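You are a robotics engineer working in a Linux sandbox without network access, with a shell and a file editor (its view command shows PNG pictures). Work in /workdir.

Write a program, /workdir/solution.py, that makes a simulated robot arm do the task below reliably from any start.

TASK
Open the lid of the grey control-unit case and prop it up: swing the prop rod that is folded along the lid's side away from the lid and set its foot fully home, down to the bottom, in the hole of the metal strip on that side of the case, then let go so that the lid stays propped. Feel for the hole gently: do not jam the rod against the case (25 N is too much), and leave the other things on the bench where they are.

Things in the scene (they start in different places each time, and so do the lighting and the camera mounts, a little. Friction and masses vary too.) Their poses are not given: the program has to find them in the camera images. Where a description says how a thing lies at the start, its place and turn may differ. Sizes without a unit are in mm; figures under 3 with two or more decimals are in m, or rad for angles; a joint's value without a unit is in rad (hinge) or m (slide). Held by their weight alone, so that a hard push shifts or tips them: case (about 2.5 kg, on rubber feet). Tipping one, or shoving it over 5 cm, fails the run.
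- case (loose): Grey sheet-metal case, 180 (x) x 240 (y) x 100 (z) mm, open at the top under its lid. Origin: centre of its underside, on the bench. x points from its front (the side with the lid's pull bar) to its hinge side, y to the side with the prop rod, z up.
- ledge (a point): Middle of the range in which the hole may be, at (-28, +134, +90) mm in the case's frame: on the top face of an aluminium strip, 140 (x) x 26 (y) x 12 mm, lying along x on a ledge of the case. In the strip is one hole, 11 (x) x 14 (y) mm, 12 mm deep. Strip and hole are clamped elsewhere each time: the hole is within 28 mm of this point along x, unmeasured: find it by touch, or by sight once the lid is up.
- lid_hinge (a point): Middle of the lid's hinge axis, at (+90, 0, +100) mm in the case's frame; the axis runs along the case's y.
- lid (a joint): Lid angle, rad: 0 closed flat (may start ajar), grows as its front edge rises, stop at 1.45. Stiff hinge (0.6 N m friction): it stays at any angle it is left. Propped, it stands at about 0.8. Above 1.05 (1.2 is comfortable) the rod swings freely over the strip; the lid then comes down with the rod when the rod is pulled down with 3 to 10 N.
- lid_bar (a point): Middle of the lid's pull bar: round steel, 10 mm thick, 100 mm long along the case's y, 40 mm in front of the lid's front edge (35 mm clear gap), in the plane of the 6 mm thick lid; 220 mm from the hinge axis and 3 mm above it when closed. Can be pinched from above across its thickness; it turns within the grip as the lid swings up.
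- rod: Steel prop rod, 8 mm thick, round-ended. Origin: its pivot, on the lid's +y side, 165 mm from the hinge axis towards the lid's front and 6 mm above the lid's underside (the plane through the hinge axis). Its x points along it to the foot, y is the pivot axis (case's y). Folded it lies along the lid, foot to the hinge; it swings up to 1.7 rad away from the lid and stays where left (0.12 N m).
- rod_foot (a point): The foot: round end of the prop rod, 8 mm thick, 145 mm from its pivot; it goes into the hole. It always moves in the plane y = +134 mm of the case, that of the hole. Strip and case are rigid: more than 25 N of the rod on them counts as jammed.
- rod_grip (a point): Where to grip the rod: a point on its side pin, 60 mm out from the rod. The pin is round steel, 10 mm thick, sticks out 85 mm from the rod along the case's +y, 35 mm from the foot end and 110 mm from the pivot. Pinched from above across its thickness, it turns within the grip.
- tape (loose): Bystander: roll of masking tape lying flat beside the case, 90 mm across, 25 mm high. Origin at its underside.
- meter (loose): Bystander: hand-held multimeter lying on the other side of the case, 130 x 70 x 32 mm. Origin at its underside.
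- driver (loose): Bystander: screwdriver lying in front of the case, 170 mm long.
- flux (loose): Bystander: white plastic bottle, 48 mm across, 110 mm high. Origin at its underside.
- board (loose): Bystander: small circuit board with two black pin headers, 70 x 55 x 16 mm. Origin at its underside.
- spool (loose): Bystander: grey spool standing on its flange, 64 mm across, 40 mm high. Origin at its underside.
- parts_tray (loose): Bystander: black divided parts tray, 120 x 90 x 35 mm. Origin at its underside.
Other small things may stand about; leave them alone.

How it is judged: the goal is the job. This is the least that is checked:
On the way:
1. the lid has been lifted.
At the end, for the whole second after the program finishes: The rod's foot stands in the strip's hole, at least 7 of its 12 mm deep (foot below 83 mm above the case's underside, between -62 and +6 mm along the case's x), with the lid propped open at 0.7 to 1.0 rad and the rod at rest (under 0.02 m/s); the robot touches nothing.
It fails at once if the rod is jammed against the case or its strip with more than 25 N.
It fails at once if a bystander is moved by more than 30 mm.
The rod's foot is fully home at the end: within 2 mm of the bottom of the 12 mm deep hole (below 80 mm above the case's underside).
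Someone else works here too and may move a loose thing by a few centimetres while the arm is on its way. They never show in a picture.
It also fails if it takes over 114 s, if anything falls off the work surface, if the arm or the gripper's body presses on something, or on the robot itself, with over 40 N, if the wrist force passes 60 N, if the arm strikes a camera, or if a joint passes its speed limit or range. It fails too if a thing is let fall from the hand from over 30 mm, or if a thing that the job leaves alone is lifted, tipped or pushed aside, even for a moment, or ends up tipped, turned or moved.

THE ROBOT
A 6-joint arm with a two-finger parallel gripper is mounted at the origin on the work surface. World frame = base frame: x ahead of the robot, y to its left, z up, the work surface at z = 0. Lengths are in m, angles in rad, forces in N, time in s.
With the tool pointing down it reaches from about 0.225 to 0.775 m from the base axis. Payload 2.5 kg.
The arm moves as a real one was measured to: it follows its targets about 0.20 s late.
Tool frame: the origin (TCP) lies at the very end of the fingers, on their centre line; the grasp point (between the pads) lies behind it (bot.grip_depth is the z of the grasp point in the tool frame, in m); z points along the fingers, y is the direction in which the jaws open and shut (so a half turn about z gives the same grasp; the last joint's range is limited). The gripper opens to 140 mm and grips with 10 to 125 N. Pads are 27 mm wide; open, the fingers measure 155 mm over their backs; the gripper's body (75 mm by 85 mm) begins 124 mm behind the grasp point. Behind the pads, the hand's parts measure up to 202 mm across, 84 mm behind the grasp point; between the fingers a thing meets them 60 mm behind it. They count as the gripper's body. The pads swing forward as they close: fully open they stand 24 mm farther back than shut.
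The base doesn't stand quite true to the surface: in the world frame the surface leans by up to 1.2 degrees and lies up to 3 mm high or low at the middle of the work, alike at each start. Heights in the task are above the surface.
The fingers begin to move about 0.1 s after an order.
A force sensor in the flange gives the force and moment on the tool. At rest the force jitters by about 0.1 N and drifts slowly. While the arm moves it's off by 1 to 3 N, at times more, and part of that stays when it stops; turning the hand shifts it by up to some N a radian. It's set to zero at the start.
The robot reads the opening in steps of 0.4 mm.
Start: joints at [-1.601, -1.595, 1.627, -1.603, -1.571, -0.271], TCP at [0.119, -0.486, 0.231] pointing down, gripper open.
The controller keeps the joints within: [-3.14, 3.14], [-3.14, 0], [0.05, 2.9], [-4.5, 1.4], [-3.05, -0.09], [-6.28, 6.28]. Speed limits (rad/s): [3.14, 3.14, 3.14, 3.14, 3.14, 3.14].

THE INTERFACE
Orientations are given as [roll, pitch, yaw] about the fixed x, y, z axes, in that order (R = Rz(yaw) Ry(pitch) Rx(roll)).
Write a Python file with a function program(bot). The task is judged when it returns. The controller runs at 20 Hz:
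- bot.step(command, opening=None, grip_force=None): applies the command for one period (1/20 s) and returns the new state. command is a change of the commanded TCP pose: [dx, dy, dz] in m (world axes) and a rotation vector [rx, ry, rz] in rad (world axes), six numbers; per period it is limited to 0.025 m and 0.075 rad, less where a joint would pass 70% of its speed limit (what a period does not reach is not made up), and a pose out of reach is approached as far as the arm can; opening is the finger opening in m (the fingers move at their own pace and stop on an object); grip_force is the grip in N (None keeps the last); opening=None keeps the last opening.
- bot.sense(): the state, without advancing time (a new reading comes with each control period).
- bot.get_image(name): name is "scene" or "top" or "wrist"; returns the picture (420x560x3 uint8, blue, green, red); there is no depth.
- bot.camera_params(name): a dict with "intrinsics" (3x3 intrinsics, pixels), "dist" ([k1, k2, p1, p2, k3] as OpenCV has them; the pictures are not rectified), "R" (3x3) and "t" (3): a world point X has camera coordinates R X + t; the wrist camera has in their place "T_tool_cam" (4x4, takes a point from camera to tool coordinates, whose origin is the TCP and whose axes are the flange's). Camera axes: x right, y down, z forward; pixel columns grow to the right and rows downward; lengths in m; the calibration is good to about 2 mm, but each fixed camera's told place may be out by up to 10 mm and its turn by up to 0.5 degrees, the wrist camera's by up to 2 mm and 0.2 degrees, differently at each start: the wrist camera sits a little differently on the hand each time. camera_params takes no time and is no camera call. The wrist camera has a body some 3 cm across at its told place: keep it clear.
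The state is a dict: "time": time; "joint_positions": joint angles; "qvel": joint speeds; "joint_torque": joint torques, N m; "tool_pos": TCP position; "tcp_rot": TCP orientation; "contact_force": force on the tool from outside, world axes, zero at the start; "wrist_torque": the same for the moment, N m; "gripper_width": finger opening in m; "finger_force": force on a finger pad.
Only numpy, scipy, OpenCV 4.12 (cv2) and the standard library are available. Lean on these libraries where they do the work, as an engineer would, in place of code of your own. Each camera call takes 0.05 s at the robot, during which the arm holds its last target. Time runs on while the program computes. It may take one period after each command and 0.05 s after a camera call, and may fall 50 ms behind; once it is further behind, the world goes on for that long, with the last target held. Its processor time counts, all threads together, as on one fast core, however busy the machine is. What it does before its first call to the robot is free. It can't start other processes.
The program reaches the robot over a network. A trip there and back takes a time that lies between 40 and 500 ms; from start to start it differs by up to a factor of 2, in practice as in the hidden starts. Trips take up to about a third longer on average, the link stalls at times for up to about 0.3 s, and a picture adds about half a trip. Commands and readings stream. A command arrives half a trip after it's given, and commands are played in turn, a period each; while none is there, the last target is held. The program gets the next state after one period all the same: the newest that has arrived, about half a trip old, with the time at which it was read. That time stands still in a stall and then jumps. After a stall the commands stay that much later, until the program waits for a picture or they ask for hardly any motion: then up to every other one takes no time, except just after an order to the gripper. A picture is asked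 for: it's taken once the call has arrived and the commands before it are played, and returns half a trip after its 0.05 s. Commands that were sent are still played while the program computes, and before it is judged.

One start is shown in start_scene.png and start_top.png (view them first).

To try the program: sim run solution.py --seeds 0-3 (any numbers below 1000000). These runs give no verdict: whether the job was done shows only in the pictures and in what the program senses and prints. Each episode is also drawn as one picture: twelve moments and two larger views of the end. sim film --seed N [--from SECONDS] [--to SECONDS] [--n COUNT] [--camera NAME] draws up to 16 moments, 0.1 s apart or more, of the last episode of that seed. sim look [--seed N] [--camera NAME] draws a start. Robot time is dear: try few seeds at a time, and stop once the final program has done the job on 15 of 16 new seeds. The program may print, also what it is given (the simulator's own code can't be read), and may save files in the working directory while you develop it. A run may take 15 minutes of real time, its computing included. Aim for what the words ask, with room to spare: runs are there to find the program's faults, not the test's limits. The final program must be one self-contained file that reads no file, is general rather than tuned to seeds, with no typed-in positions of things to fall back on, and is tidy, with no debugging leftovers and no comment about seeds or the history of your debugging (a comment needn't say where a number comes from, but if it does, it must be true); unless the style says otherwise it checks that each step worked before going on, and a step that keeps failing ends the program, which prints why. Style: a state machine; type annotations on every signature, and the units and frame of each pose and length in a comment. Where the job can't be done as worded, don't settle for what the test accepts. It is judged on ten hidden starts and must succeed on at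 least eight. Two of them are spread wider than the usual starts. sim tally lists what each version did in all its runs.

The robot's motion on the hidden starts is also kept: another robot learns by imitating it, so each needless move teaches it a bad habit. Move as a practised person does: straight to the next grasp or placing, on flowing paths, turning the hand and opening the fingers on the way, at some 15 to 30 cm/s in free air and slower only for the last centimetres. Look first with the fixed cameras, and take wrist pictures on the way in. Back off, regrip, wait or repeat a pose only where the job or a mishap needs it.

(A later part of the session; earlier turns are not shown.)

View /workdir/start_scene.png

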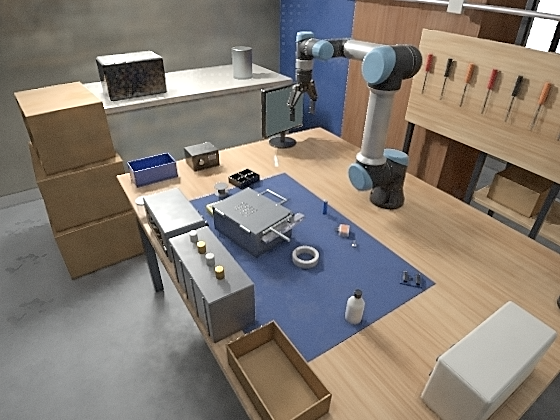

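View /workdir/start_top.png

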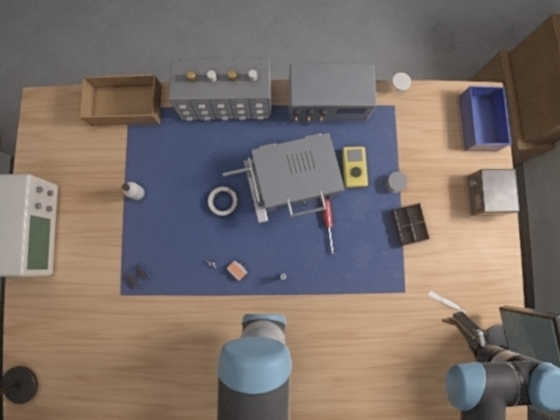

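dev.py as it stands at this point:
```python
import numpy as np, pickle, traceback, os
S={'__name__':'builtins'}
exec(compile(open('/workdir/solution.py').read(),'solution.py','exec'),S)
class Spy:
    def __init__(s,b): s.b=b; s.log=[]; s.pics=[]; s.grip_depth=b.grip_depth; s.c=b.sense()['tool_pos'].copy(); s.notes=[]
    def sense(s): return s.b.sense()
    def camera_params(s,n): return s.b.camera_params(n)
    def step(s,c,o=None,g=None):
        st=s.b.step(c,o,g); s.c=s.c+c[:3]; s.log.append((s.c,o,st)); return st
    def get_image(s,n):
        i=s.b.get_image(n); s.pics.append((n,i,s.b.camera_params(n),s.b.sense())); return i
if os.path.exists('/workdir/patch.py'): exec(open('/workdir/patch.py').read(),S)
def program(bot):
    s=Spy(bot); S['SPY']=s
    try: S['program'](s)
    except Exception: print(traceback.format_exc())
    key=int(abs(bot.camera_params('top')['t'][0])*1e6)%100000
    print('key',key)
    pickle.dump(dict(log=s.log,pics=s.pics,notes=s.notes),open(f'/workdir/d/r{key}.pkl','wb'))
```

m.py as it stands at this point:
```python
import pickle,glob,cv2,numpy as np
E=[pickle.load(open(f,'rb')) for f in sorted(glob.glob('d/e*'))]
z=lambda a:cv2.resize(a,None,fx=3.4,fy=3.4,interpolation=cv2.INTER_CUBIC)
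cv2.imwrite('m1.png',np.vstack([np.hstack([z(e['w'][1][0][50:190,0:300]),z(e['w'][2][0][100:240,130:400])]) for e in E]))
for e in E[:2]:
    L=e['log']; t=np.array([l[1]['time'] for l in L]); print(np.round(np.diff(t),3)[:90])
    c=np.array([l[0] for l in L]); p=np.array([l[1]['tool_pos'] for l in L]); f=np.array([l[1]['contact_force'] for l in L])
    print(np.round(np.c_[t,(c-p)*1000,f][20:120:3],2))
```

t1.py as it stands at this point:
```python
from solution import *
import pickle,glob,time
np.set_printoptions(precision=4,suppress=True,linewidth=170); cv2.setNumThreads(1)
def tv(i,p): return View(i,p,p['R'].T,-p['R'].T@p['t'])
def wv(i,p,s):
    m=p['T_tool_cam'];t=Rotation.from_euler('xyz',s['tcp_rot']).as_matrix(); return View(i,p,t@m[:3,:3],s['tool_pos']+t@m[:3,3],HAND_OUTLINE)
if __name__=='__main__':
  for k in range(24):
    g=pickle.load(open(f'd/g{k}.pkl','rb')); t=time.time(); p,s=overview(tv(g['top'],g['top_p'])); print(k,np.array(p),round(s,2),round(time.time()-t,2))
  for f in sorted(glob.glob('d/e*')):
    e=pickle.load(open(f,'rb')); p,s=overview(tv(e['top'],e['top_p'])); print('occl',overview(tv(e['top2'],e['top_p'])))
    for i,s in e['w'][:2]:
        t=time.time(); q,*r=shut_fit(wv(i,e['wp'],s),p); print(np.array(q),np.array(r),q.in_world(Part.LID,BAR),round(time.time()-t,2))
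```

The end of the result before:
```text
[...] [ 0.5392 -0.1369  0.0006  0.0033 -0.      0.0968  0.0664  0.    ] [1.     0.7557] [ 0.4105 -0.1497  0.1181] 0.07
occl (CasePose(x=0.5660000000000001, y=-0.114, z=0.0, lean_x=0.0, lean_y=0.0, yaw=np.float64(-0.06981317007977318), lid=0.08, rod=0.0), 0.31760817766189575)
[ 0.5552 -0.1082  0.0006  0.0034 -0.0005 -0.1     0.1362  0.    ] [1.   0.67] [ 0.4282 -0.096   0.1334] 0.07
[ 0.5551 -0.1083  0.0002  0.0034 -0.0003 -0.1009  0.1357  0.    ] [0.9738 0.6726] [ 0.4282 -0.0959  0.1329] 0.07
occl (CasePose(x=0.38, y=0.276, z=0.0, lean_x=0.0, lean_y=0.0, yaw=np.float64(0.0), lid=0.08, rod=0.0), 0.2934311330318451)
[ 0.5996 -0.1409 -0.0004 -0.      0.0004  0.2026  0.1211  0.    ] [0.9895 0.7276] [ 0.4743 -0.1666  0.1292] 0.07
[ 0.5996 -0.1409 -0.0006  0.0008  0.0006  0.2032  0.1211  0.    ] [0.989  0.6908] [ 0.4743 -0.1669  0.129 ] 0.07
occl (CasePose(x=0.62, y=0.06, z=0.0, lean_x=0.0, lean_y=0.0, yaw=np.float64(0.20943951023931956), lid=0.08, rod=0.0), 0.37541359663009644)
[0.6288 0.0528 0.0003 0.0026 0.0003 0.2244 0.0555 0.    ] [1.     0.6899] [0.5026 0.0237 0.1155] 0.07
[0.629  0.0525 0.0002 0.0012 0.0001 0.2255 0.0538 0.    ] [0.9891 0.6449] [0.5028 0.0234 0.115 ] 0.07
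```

```bash
cd /workdir; sim run dev.py --seeds 0-2; cat > pl.py <<'E'
import pickle,sys,glob,os,numpy as np,cv2
np.set_printoptions(precision=1,suppress=True,linewidth=170,threshold=100000)
r=pickle.load(open(f'd/r{sys.argv[1]}.pkl','rb'))
a=np.array([[s['time'],*c*1000,*s['tool_pos']*1000,*s['contact_force'],s['gripper_width']*1000,s['finger_force']] for c,o,s in r['log']])
print(a[(a[:,0]>float(sys.argv[2]))&(a[:,0]<float(sys.argv[3]))][::int(sys.argv[4])])
E
cat > m.py <<'E'
import pickle,glob,cv2,numpy as np,os,sys
F=sorted(glob.glob('d/r*'),key=os.path.getmtime)[-int(sys.argv[1]):]; print(F)
I=[cv2.resize(pickle.load(open(f,'rb'))['pics'][int(sys.argv[2])][1],None,fx=1.75,fy=1.75,interpolation=cv2.INTER_CUBIC) for f in F]
if len(I)%2: I.append(I[0]*0)
cv2.imwrite('m1.png',np.vstack([np.hstack(I[i:i+2]) for i in range(0,len(I),2)]))
E
python3 m.py 3 -1; k=$(ls -t d | head -1 | tr -dc 0-9); python3 pl.py $k 3 20 2
```

View /workdir/m1.png

```text
seed 0: ran (11.26 s, 0.19 s of it while the program computed)
  peaks (forces smoothed over 0.04 s; joint_speed as a share of its limit): {'wrist_N': 14.34, 'joint_speed': 0.3}
  printed:
    [ 0.566  -0.102   0.      0.      0.     -0.0698  0.08    0.    ] 0.4176582992076874
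    [ 5.551e-01 -1.082e-01  2.000e-04  3.100e-03 -2.000e-04 -1.001e-01
      1.344e-01  0.000e+00] [0.984375, 0.679318368434906]
    key 61752
seed 1: ran (12.02 s, 0.19 s of it while the program computed)
  peaks (forces smoothed over 0.04 s; joint_speed as a share of its limit): {'wrist_N': 16.32, 'joint_speed': 0.25}
  printed:
    [0.62   0.066  0.     0.     0.     0.2793 0.08   0.    ] 0.510333776473999
    [6.288e-01 5.300e-02 2.000e-04 1.700e-03 2.000e-04 2.246e-01 5.450e-02
     0.000e+00] [0.9947643979057592, 0.6861070990562439]
    key 36603
seed 2: ran (10.9 s, 0.19 s of it while the program computed)
  peaks (forces smoothed over 0.04 s; joint_speed as a share of its limit): {'wrist_N': 15.84, 'joint_speed': 0.24}
  printed:
    [ 0.614  -0.138   0.      0.      0.      0.2094  0.08    0.    ] 0.4168546199798584
    [ 5.997e-01 -1.408e-01 -6.000e-04  4.000e-04  5.000e-04  2.034e-01
      1.188e-01  0.000e+00] [0.9890710382513661, 0.7002919912338257]
    key 73600
seed 0 drawn, picture: /workdir/pics/film_33_0.png
seed 1 drawn, picture: /workdir/pics/film_33_1.png
seed 2 drawn, picture: /workdir/pics/film_33_2.png
3 run
['d/r73600.pkl', 'd/r61752.pkl', 'd/r36603.pkl']
[[  3.  495.9  30.4 192.6 436.3 -54.  222.    0.4  -0.2  -0.5  40.1   0. ]
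 [  3.1 495.9  30.4 191.8 449.2 -36.3 219.4  -0.2   0.4  -2.   40.1   0. ]
 [  3.2 495.9  30.4 191.8 465.5 -13.8 214.8   1.4   0.1  -1.4  40.1   0. ]
 [  3.3 495.9  30.4 191.8 479.1   5.3 208.9   1.5   2.   -0.8  40.1   0. ]
 [  3.4 495.9  30.4 191.8 490.1  21.5 199.9   1.9   1.7   0.   40.1   0. ]
 [  3.5 495.9  30.4 191.8 493.5  26.9 195.3  -0.3   0.9  -0.4  40.1   0. ]
 [  4.2 496.   30.4 191.6 495.9  30.4 191.8  -0.2   0.5  -0.   40.1   0. ]
 [  4.3 497.2  29.2 186.7 495.9  30.4 191.8  -0.1   0.6  -0.3  40.1   0. ]
 [  4.4 499.7  26.8 174.1 495.9  30.4 191.8  -0.2   0.5  -0.2  40.1   0. ]
 [  4.5 501.4  25.1 159.4 495.9  30.4 191.8  -0.1   0.8  -0.2  40.1   0. ]
 [  4.6 502.2  24.3 144.6 496.2  30.2 191.   -0.2   0.4   0.7  40.1   0. ]
 [  4.7 502.5  24.  129.7 497.2  29.3 186.9   0.7  -0.3   0.4  40.1   0. ]
 [  4.8 502.6  23.9 114.8 498.8  27.9 179.5   0.4  -0.    0.5  40.1   0. ]
 [  4.9 502.6  23.9 101.7 500.4  26.3 167.9   0.4  -0.2   0.8  40.1   0. ]
 [  5.  502.6  23.9  96.5 501.6  25.2 154.6  -0.8  -1.1   1.9  40.1   0. ]
 [  5.1 502.6  23.9  96.4 502.2  24.6 144.3  -1.2   0.3   0.6  40.1   0. ]
 [  5.2 502.6  23.9  96.4 502.5  24.1 127.4   0.1   0.3   0.9  40.1   0. ]
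 [  5.3 502.6  23.9  96.4 502.7  24.  116.3  -0.4  -0.4  -0.5  40.1   0. ]
 [  5.4 502.6  23.9  96.4 502.6  23.9 105.8  -0.6  -0.1  -1.1  40.1   0. ]
 [  5.5 502.6  23.9  96.4 502.5  23.9 100.2   0.4   0.2  -0.3  35.8   0. ]
 [  5.6 502.6  23.9  96.4 502.6  23.9  98.1   0.4   0.1   0.2  15.6   0. ]
 [  5.7 502.6  23.9  96.5 501.8  23.8  96.7  -7.   -1.    1.8   8.2  27.3]
 [  5.8 503.   24.  101.7 501.8  23.8  96.3  -7.4  -1.6   1.8   8.2  27.3]
 [  5.9 504.6  24.3 114.6 501.8  23.8  96.1  -7.   -1.4   2.1   8.2  27.3]
 [  6.  507.3  24.9 129.2 501.8  23.8  96.1  -7.8  -1.2   2.1   8.2  27.3]
 [  6.1 510.9  25.7 143.6 501.8  23.8  96.1  -7.4  -1.5   1.6   8.2  27.2]
 [  6.2 515.4  26.7 157.7 501.8  23.8  97.   -4.8  -1.8  -4.5   8.2  26.8]
 [  6.3 520.9  28.  171.4 502.2  24.  103.   -5.9  -1.7  -5.6   8.2  26.8]
 [  6.4 527.3  29.4 184.7 503.2  24.2 111.3 -10.2  -1.3  -5.5   8.2  26.8]
 [  6.5 534.5  31.  197.6 505.5  24.6 123.8  -8.4  -2.4  -5.3   8.2  26.7]
 [  6.6 542.6  32.8 209.9 508.9  25.3 137.5 -10.9  -1.5  -2.9   8.2  26.6]
 [  6.7 551.4  34.8 221.7 513.6  26.3 152.6 -11.5  -3.4  -3.3   8.2  26.5]
 [  6.8 561.   37.  232.8 517.8  27.2 164.1 -10.8  -2.6  -1.5   8.2  26.4]
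 [  6.9 571.3  39.4 243.2 523.8  28.5 177.6 -10.1  -1.2  -1.6   8.2  26.3]
 [  7.  582.3  41.8 252.9 531.2  30.2 191.8 -12.6  -1.2   0.3   8.2  26.3]
 [  7.1 593.9  44.5 261.8 538.3  31.8 203.4 -11.7  -2.4   1.    8.2  26.2]
 [  7.2 606.   47.2 269.9 549.   34.3 218.5 -12.4  -0.    1.6   8.2  26.1]
 [  7.3 618.7  50.1 277.1 556.8  36.2 228.  -11.7  -1.3   2.    8.2  26. ]
 [  7.4 631.6  53.1 283.4 566.9  38.5 238.8 -13.    0.4   3.7   8.2  26. ]
 [  7.5 640.1  55.  286.9 579.4  41.5 250.5 -12.3   1.2   6.    8.2  25.9]
 [  7.6 641.7  55.4 287.5 589.9  43.9 259.  -12.9   2.2   6.2   8.2  25.9]
 [  7.7 641.7  55.4 287.5 599.9  46.3 266.1 -12.8   1.1   7.    8.2  25.8]
 [  7.8 641.7  55.4 287.5 614.4  49.7 275.2 -12.9   2.5   9.5   8.2  25.8]
 [  7.8 641.7  55.4 287.5 621.5  51.4 279.1 -13.2   5.8  10.4   8.2  25.8]
 [  7.9 641.7  55.4 287.5 631.4  53.8 283.9 -10.3   4.4  12.3   8.2  25.8]
 [  8.1 641.7  55.4 287.5 638.3  55.1 286.6  -4.7   2.9   1.6  20.2   2.6]
 [  8.2 641.6  55.4 288.4 640.5  55.2 287.2   0.2   0.4   0.4  39.7   0. ]
 [  8.3 641.6  56.  294.1 641.2  55.3 287.3  -0.8   0.3  -0.2  40.1   0. ]
 [  8.4 640.8  61.6 306.8 641.5  55.3 287.5  -0.7  -0.    0.4  40.1   0. ]
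 [  8.5 638.5  78.1 321.4 641.6  55.3 287.5  -0.4   0.1  -0.2  40.1   0. ]
 [  8.6 635.  103.4 332.2 641.6  55.4 287.6  -0.8   0.1  -0.2  40.1   0. ]
 [  8.7 631.1 131.8 337.6 641.5  55.6 289.6  -0.4  -0.2  -1.3  40.1   0. ]
 [  8.8 627.1 160.6 338.1 641.4  57.1 295.    0.6  -0.5  -1.5  40.1   0. ]
 [  8.9 623.1 189.  333.1 640.7  63.5 305.4  -0.1  -2.2  -0.9  40.1   0. ]
 [  9.  619.5 215.1 320.8 639.   77.9 317.4   0.1  -1.8  -0.2  40.1   0. ]
 [  9.1 616.9 234.4 299.5 636.3  99.5 327.5   0.6  -1.7   0.2  40.1   0. ]
 [  9.2 615.5 244.3 272.3 633.5 120.8 333.   -0.2  -0.5   0.2  40.1   0. ]
 [  9.3 615.  247.6 244.6 630.1 145.8 335.4   0.7   0.3   1.2  40.1   0. ]
 [  9.3 614.9 248.3 222.3 627.  168.9 333.8  -0.8  -1.2   1.   40.1   0. ]
 [  9.5 614.9 248.4 208.4 621.8 207.3 319.1  -0.7   1.7  -0.2  40.1   0. ]
 [  9.6 614.9 248.4 202.6 619.2 226.3 300.1  -0.3   1.6   2.1  40.1   0. ]
 [  9.7 614.9 248.4 201.7 617.6 238.2 276.    1.4   1.1   1.3  40.1   0. ]
 [  9.8 614.9 248.4 201.7 616.9 243.1 257.2   0.1   0.6   1.5  40.1   0. ]
 [  9.8 614.9 248.4 201.7 616.5 244.8 247.3   1.3  -0.5   1.6  40.1   0. ]
 [ 10.  614.9 248.4 201.7 615.4 247.7 217.4  -0.4   0.5  -1.   40.1   0. ]
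 [ 10.1 614.9 248.4 201.7 615.1 248.1 209.4   0.8   0.7   0.1  40.1   0. ]]
```

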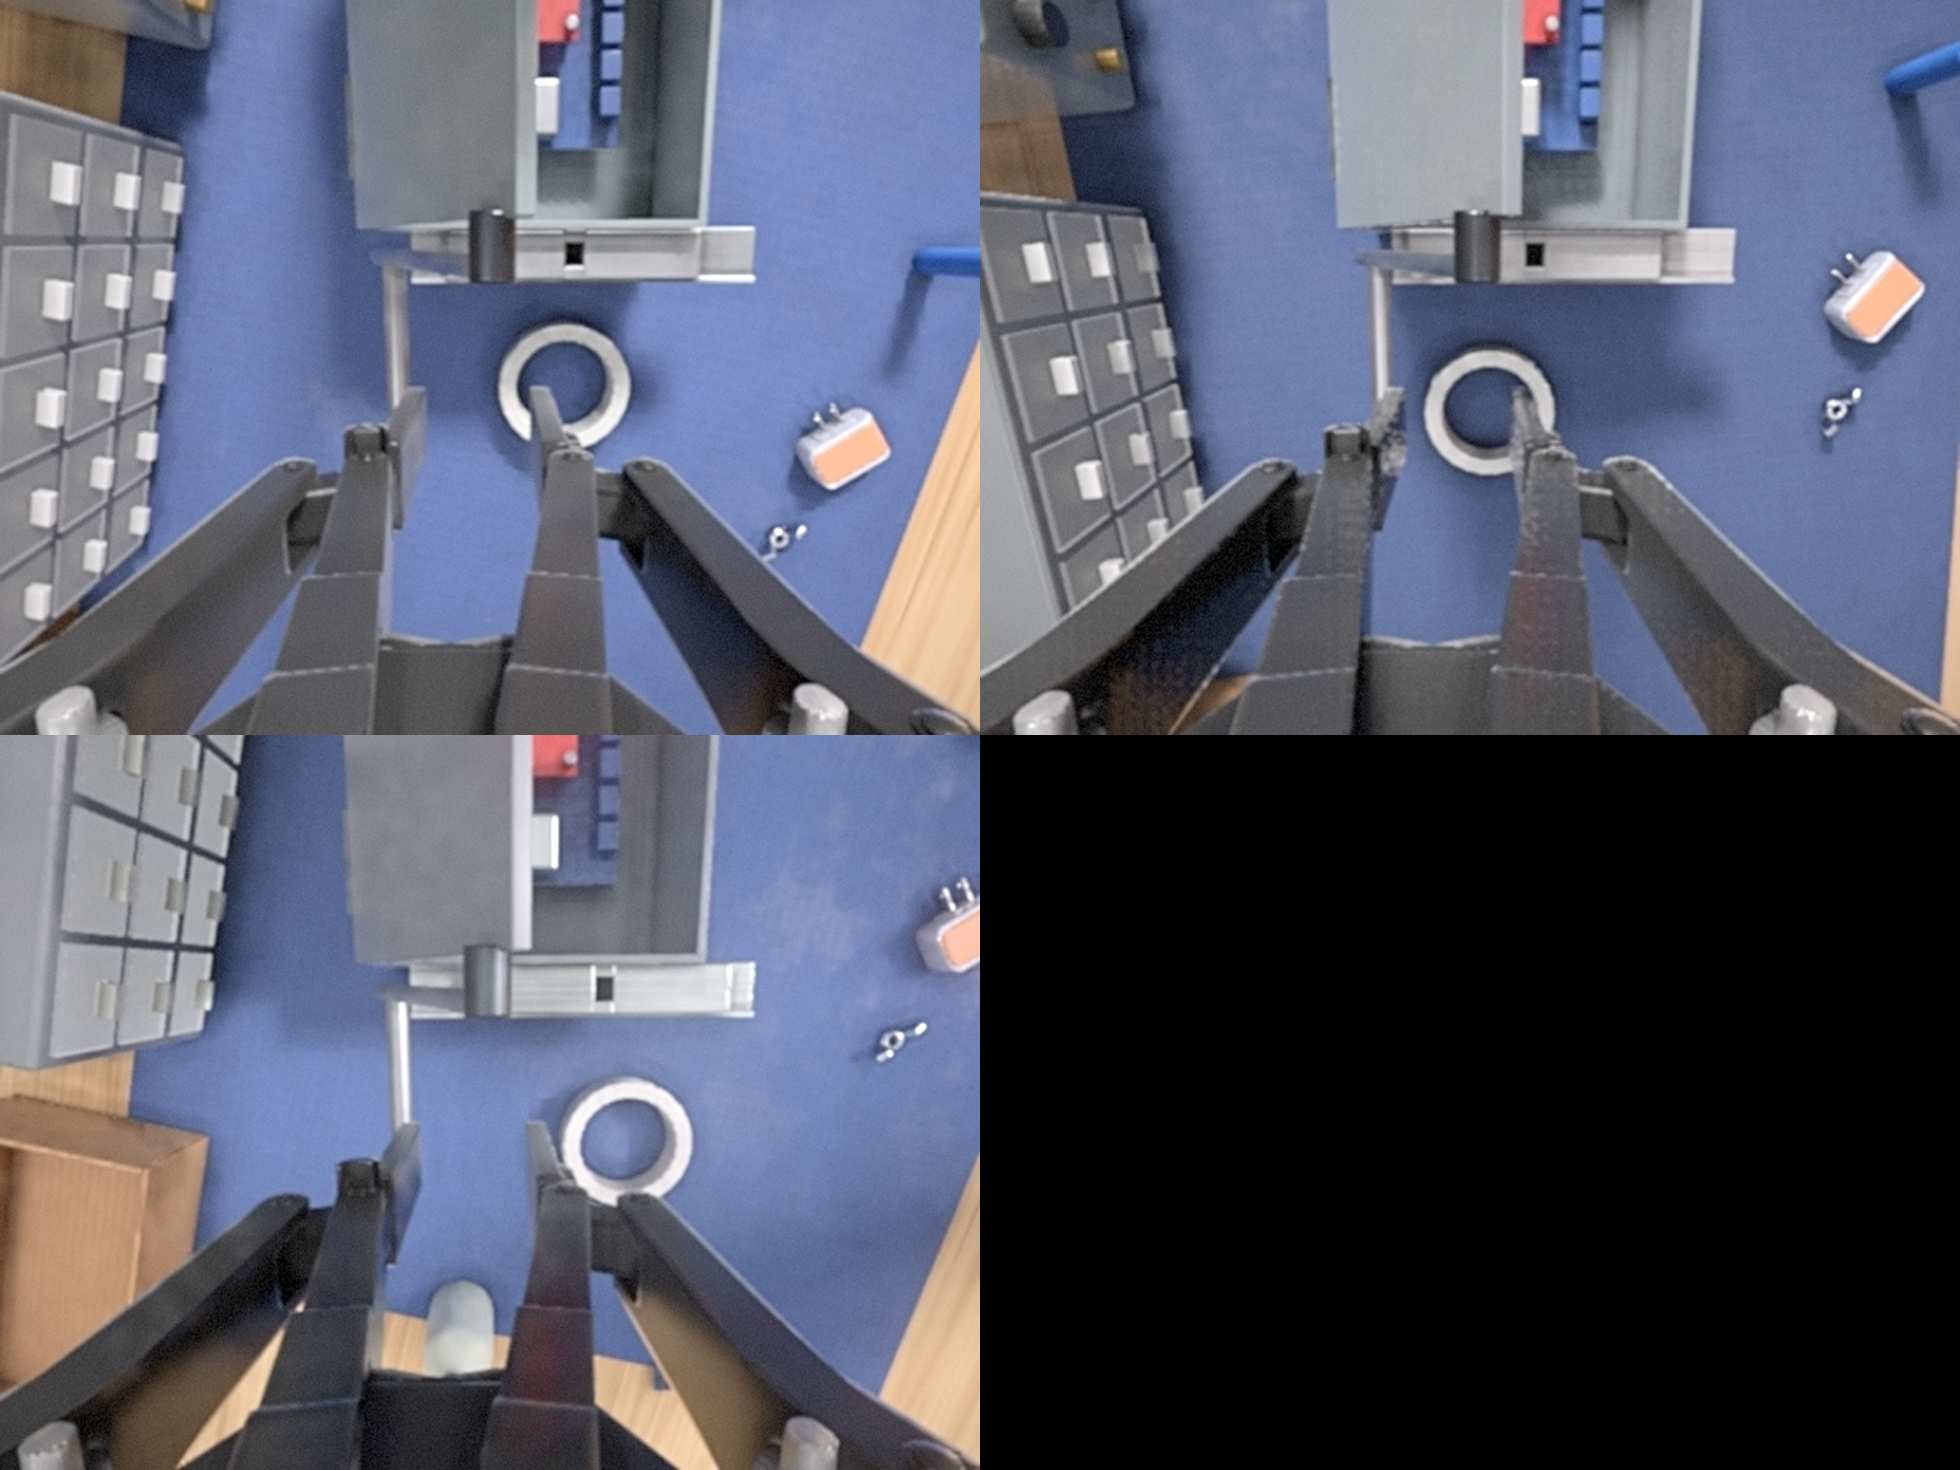

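```bash
cd /workdir; cat > t2.py <<'E'
from t1 import *
rows=[];rows2=[]
OPEN=(edge(Part.LID,(0,20,6),(0,40,6),(0,0,1))+edge(Part.LID,(0,100,6),(0,116,6),(0,0,1))+edge(Part.CASE,(-90,10,100),(-90,115,100),(-1,0,0))+LEDGE_EDGES+PIN_EDGES)
sets=[]
for f in sorted(glob.glob('d/r*')):
    P=pickle.load(open(f,'rb'))['pics']; V=[wv(*p[1:]) for p in P[1:]]; sets.append(V)
    p,_=overview(tv(*P[0][1:3])); p,*_=shut_fit(V[0],p); p=p._replace(lid=1.19)
    q,s=refine(V[1],OPEN,p,CasePose(.01,.01,.0005,.003,.003,.05,.01,.05)); print(np.array(p),'\n',np.array(q),s)
    gx,gy=np.meshgrid(np.arange(-140,110,1/6),np.arange(105,165,1/6)); X=np.dstack([gx,gy,gx*0+90])/1000
    im=sample(V[1].colour,V[1].project(p.in_world(Part.CASE,X))); im[::60,::6]=(0,0,255); im[::6,::60]=(0,0,255); rows2.append(im)
for f in sorted(glob.glob('d/e*')):
    e=pickle.load(open(f,'rb')); sets.append([wv(i,e['wp'],s) for i,s in e['w'][::2]])
for V in sets:
    r=[]
    for v in V:
        m=v.params['T_tool_cam']; w=View(v.colour,v.params,m[:3,:3],m[:3,3])
        gy,gx=np.meshgrid(np.arange(-37.5,37.5,.1),np.arange(18,-4,-.1)); X=np.dstack([gx,gy,gx*0-1])/1000
        im=sample(v.colour,w.project(X)); g=np.linalg.norm(im[:,10:]-im[:,:-10],axis=2)[60:140].mean(0); y=gy[0,5:-5]
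        a=(abs(y+20)<3.5);b=abs(y-20)<3.5; print(y[a][g[a].argmax()].round(1),y[b][g[b].argmax()].round(1),g[a].max().round(),g[b].max().round(),end=' | ')
        im[::4,[175,575]]=(0,0,255); r.append(im)
    print(); rows.append(np.hstack(r))
cv2.imwrite('m1.png',np.vstack(rows2+rows[:4]))
E
python3 t2.py
```

View /workdir/m1.png

```text
[0.6288 0.053  0.0002 0.0017 0.0002 0.2246 1.19   0.    ] 
 [ 0.6319  0.0546 -0.0004  0.001   0.0009  0.2347  1.1881  0.0757] 0.9375
[ 0.5551 -0.1082  0.0002  0.0031 -0.0002 -0.1001  1.19    0.    ] 
 [ 0.5569 -0.1072 -0.0007  0.0024  0.0009 -0.0963  1.1878  0.0766] 1.0
[ 0.5997 -0.1408 -0.0006  0.0004  0.0005  0.2034  1.19    0.    ] 
 [ 0.6019 -0.1397 -0.0011 -0.0006  0.0013  0.209   1.1883  0.0667] 1.0
-22.1 18.2 18.0 28.0 | -23.5 17.5 20.0 14.0 | 
-19.2 18.8 27.0 30.0 | -22.8 20.5 27.0 40.0 | 
-21.2 19.5 38.0 13.0 | -20.4 19.2 24.0 52.0 | 
-18.8 19.1 13.0 12.0 | -21.1 18.9 49.0 31.0 | 
-21.2 18.6 31.0 28.0 | -22.2 18.8 30.0 49.0 | 
-21.3 19.2 37.0 14.0 | -19.4 19.8 61.0 32.0 | 
-21.2 18.4 49.0 28.0 | -22.1 17.8 24.0 28.0 | 
[ WARN:0@1.574] global loadsave.cpp:1063 imwrite_ Unsupported depth image for selected encoder is fallbacked to CV_8U.
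```

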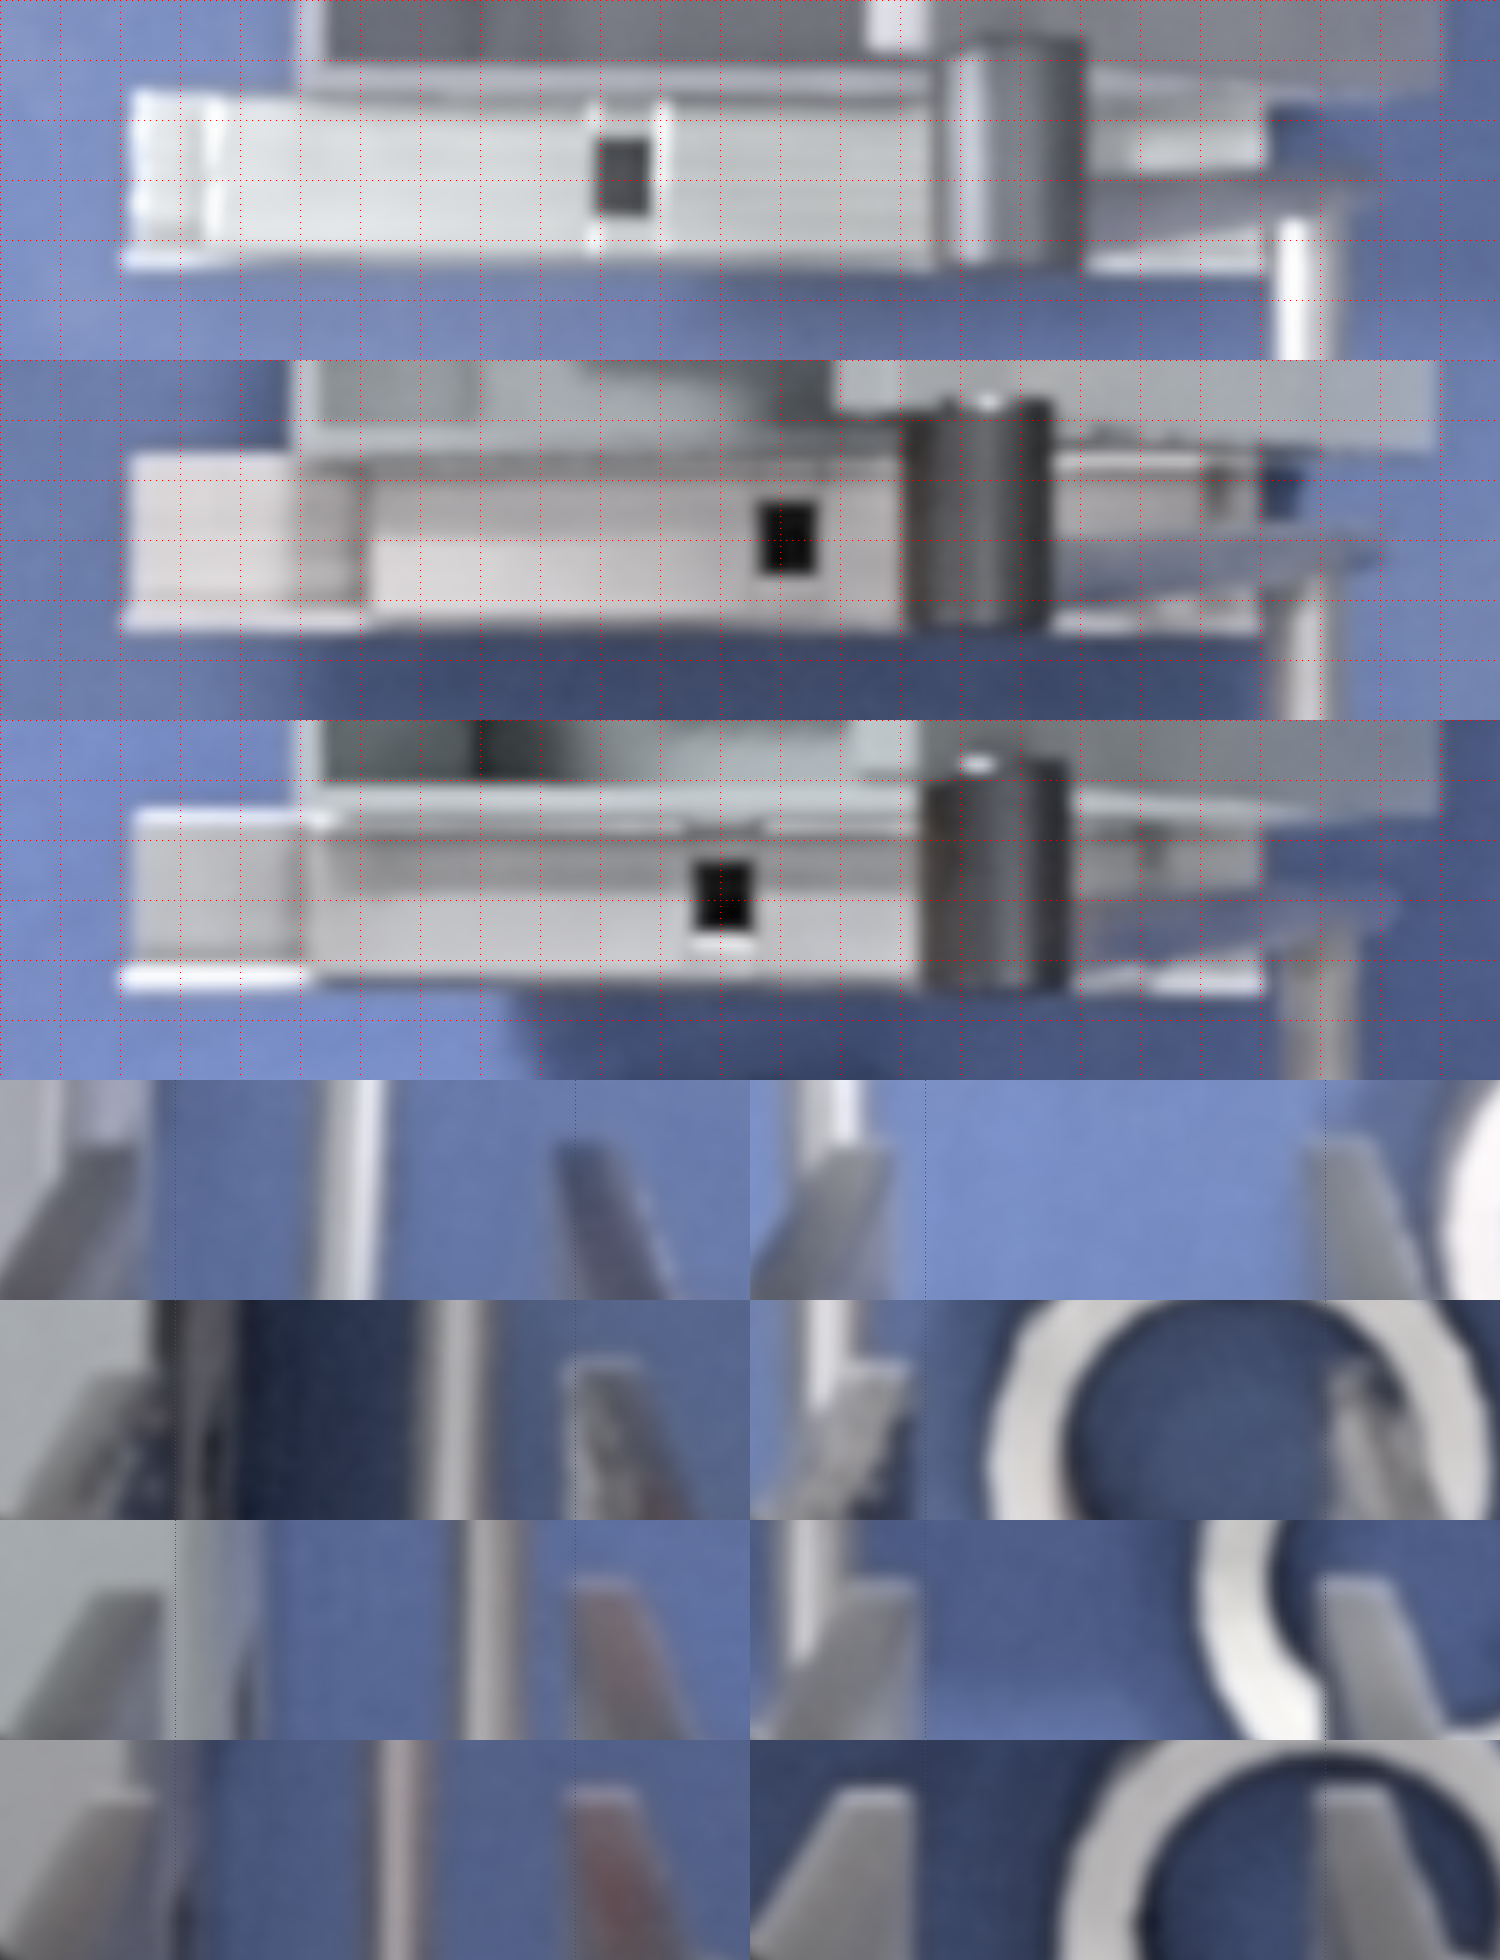

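```bash
cd /workdir; cat > t3.py <<'E'
from t1 import *
sets=[]
for f in sorted(glob.glob('d/r*')):
    P=pickle.load(open(f,'rb'))['pics']; sets.append([wv(*p[1:]) for p in P[1:]])
for f in sorted(glob.glob('d/e*')):
    e=pickle.load(open(f,'rb')); sets.append([wv(i,e['wp'],s) for i,s in e['w']])
dx,dy=np.meshgrid(np.arange(-5,5.1,.5),np.arange(-4,4.1,.2)); D=np.stack([dx,dy,0*dx],-1).reshape(-1,1,3)
def sc(v,a,b,n):
    m=v.params['T_tool_cam']; w=View.__new__(View); w.params=v.params; w.axes=m[:3,:3]; w.centre=m[:3,3]
    u=w.project((np.linspace(a,b,n)+D)/1000); t=u[0,-1]-u[0,0]; N=np.array([-t[1],t[0]])/np.linalg.norm(t)*.6
    return np.sqrt(np.linalg.norm(sample(v.colour,u+N)-sample(v.colour,u-N),axis=2)).sum(1)
def tot(v,i=20.3,o=27.5,x=13.5): return sum(sc(v,(x,s*i,-1),(-x,s*i,-1),20)+sc(v,(x,s*o,-1),(x,s*o,-35),14)+sc(v,(x,s*21,-1),(x,s*27,-1),6) for s in(-1,1))
for i in (19.7,20,20.3,20.6,21):
    print(i,[round(float(np.mean([tot(v,i,o).max() for V in sets for v in V])),1) for o in (26,26.5,27,27.5,28,28.5)])
for V in sets:
    T=[tot(v) for v in V]; print([D[t.argmax(),0,:2].round(1) for t in T+[sum(T)]])
E
python3 t3.py
```

```text
19.7 [341.2, 350.0, 355.5, 353.7, 348.8, 340.5]
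20 [344.3, 354.7, 360.3, 357.1, 352.5, 344.3]
20.3 [343.1, 353.6, 358.9, 357.1, 353.5, 344.9]
20.6 [339.4, 349.2, 354.8, 353.4, 349.8, 341.8]
21 [333.1, 340.9, 347.4, 347.7, 343.2, 335.4]
[array([-2.5, -2.8]), array([-2.5, -2.4]), array([-2.5, -2.6])]
[array([-3., -1.]), array([-1.5, -0.4]), array([-3. , -0.8])]
[array([-3., -1.]), array([-1. , -0.8]), array([-2. , -0.6])]
[array([-2. , -0.6]), array([ 0. , -1.2]), array([-0.5, -1.2]), array([ 0., -1.])]
[array([-3., -1.]), array([-3.5, -0.8]), array([ 0. , -1.4]), array([-3., -1.])]
[array([-3., -1.]), array([-3., -1.]), array([1.5, 1.4]), array([-3., -1.])]
[array([-2.5, -3. ]), array([-2.5, -2.8]), array([-2. , -2.2]), array([-2.5, -3. ])]
```

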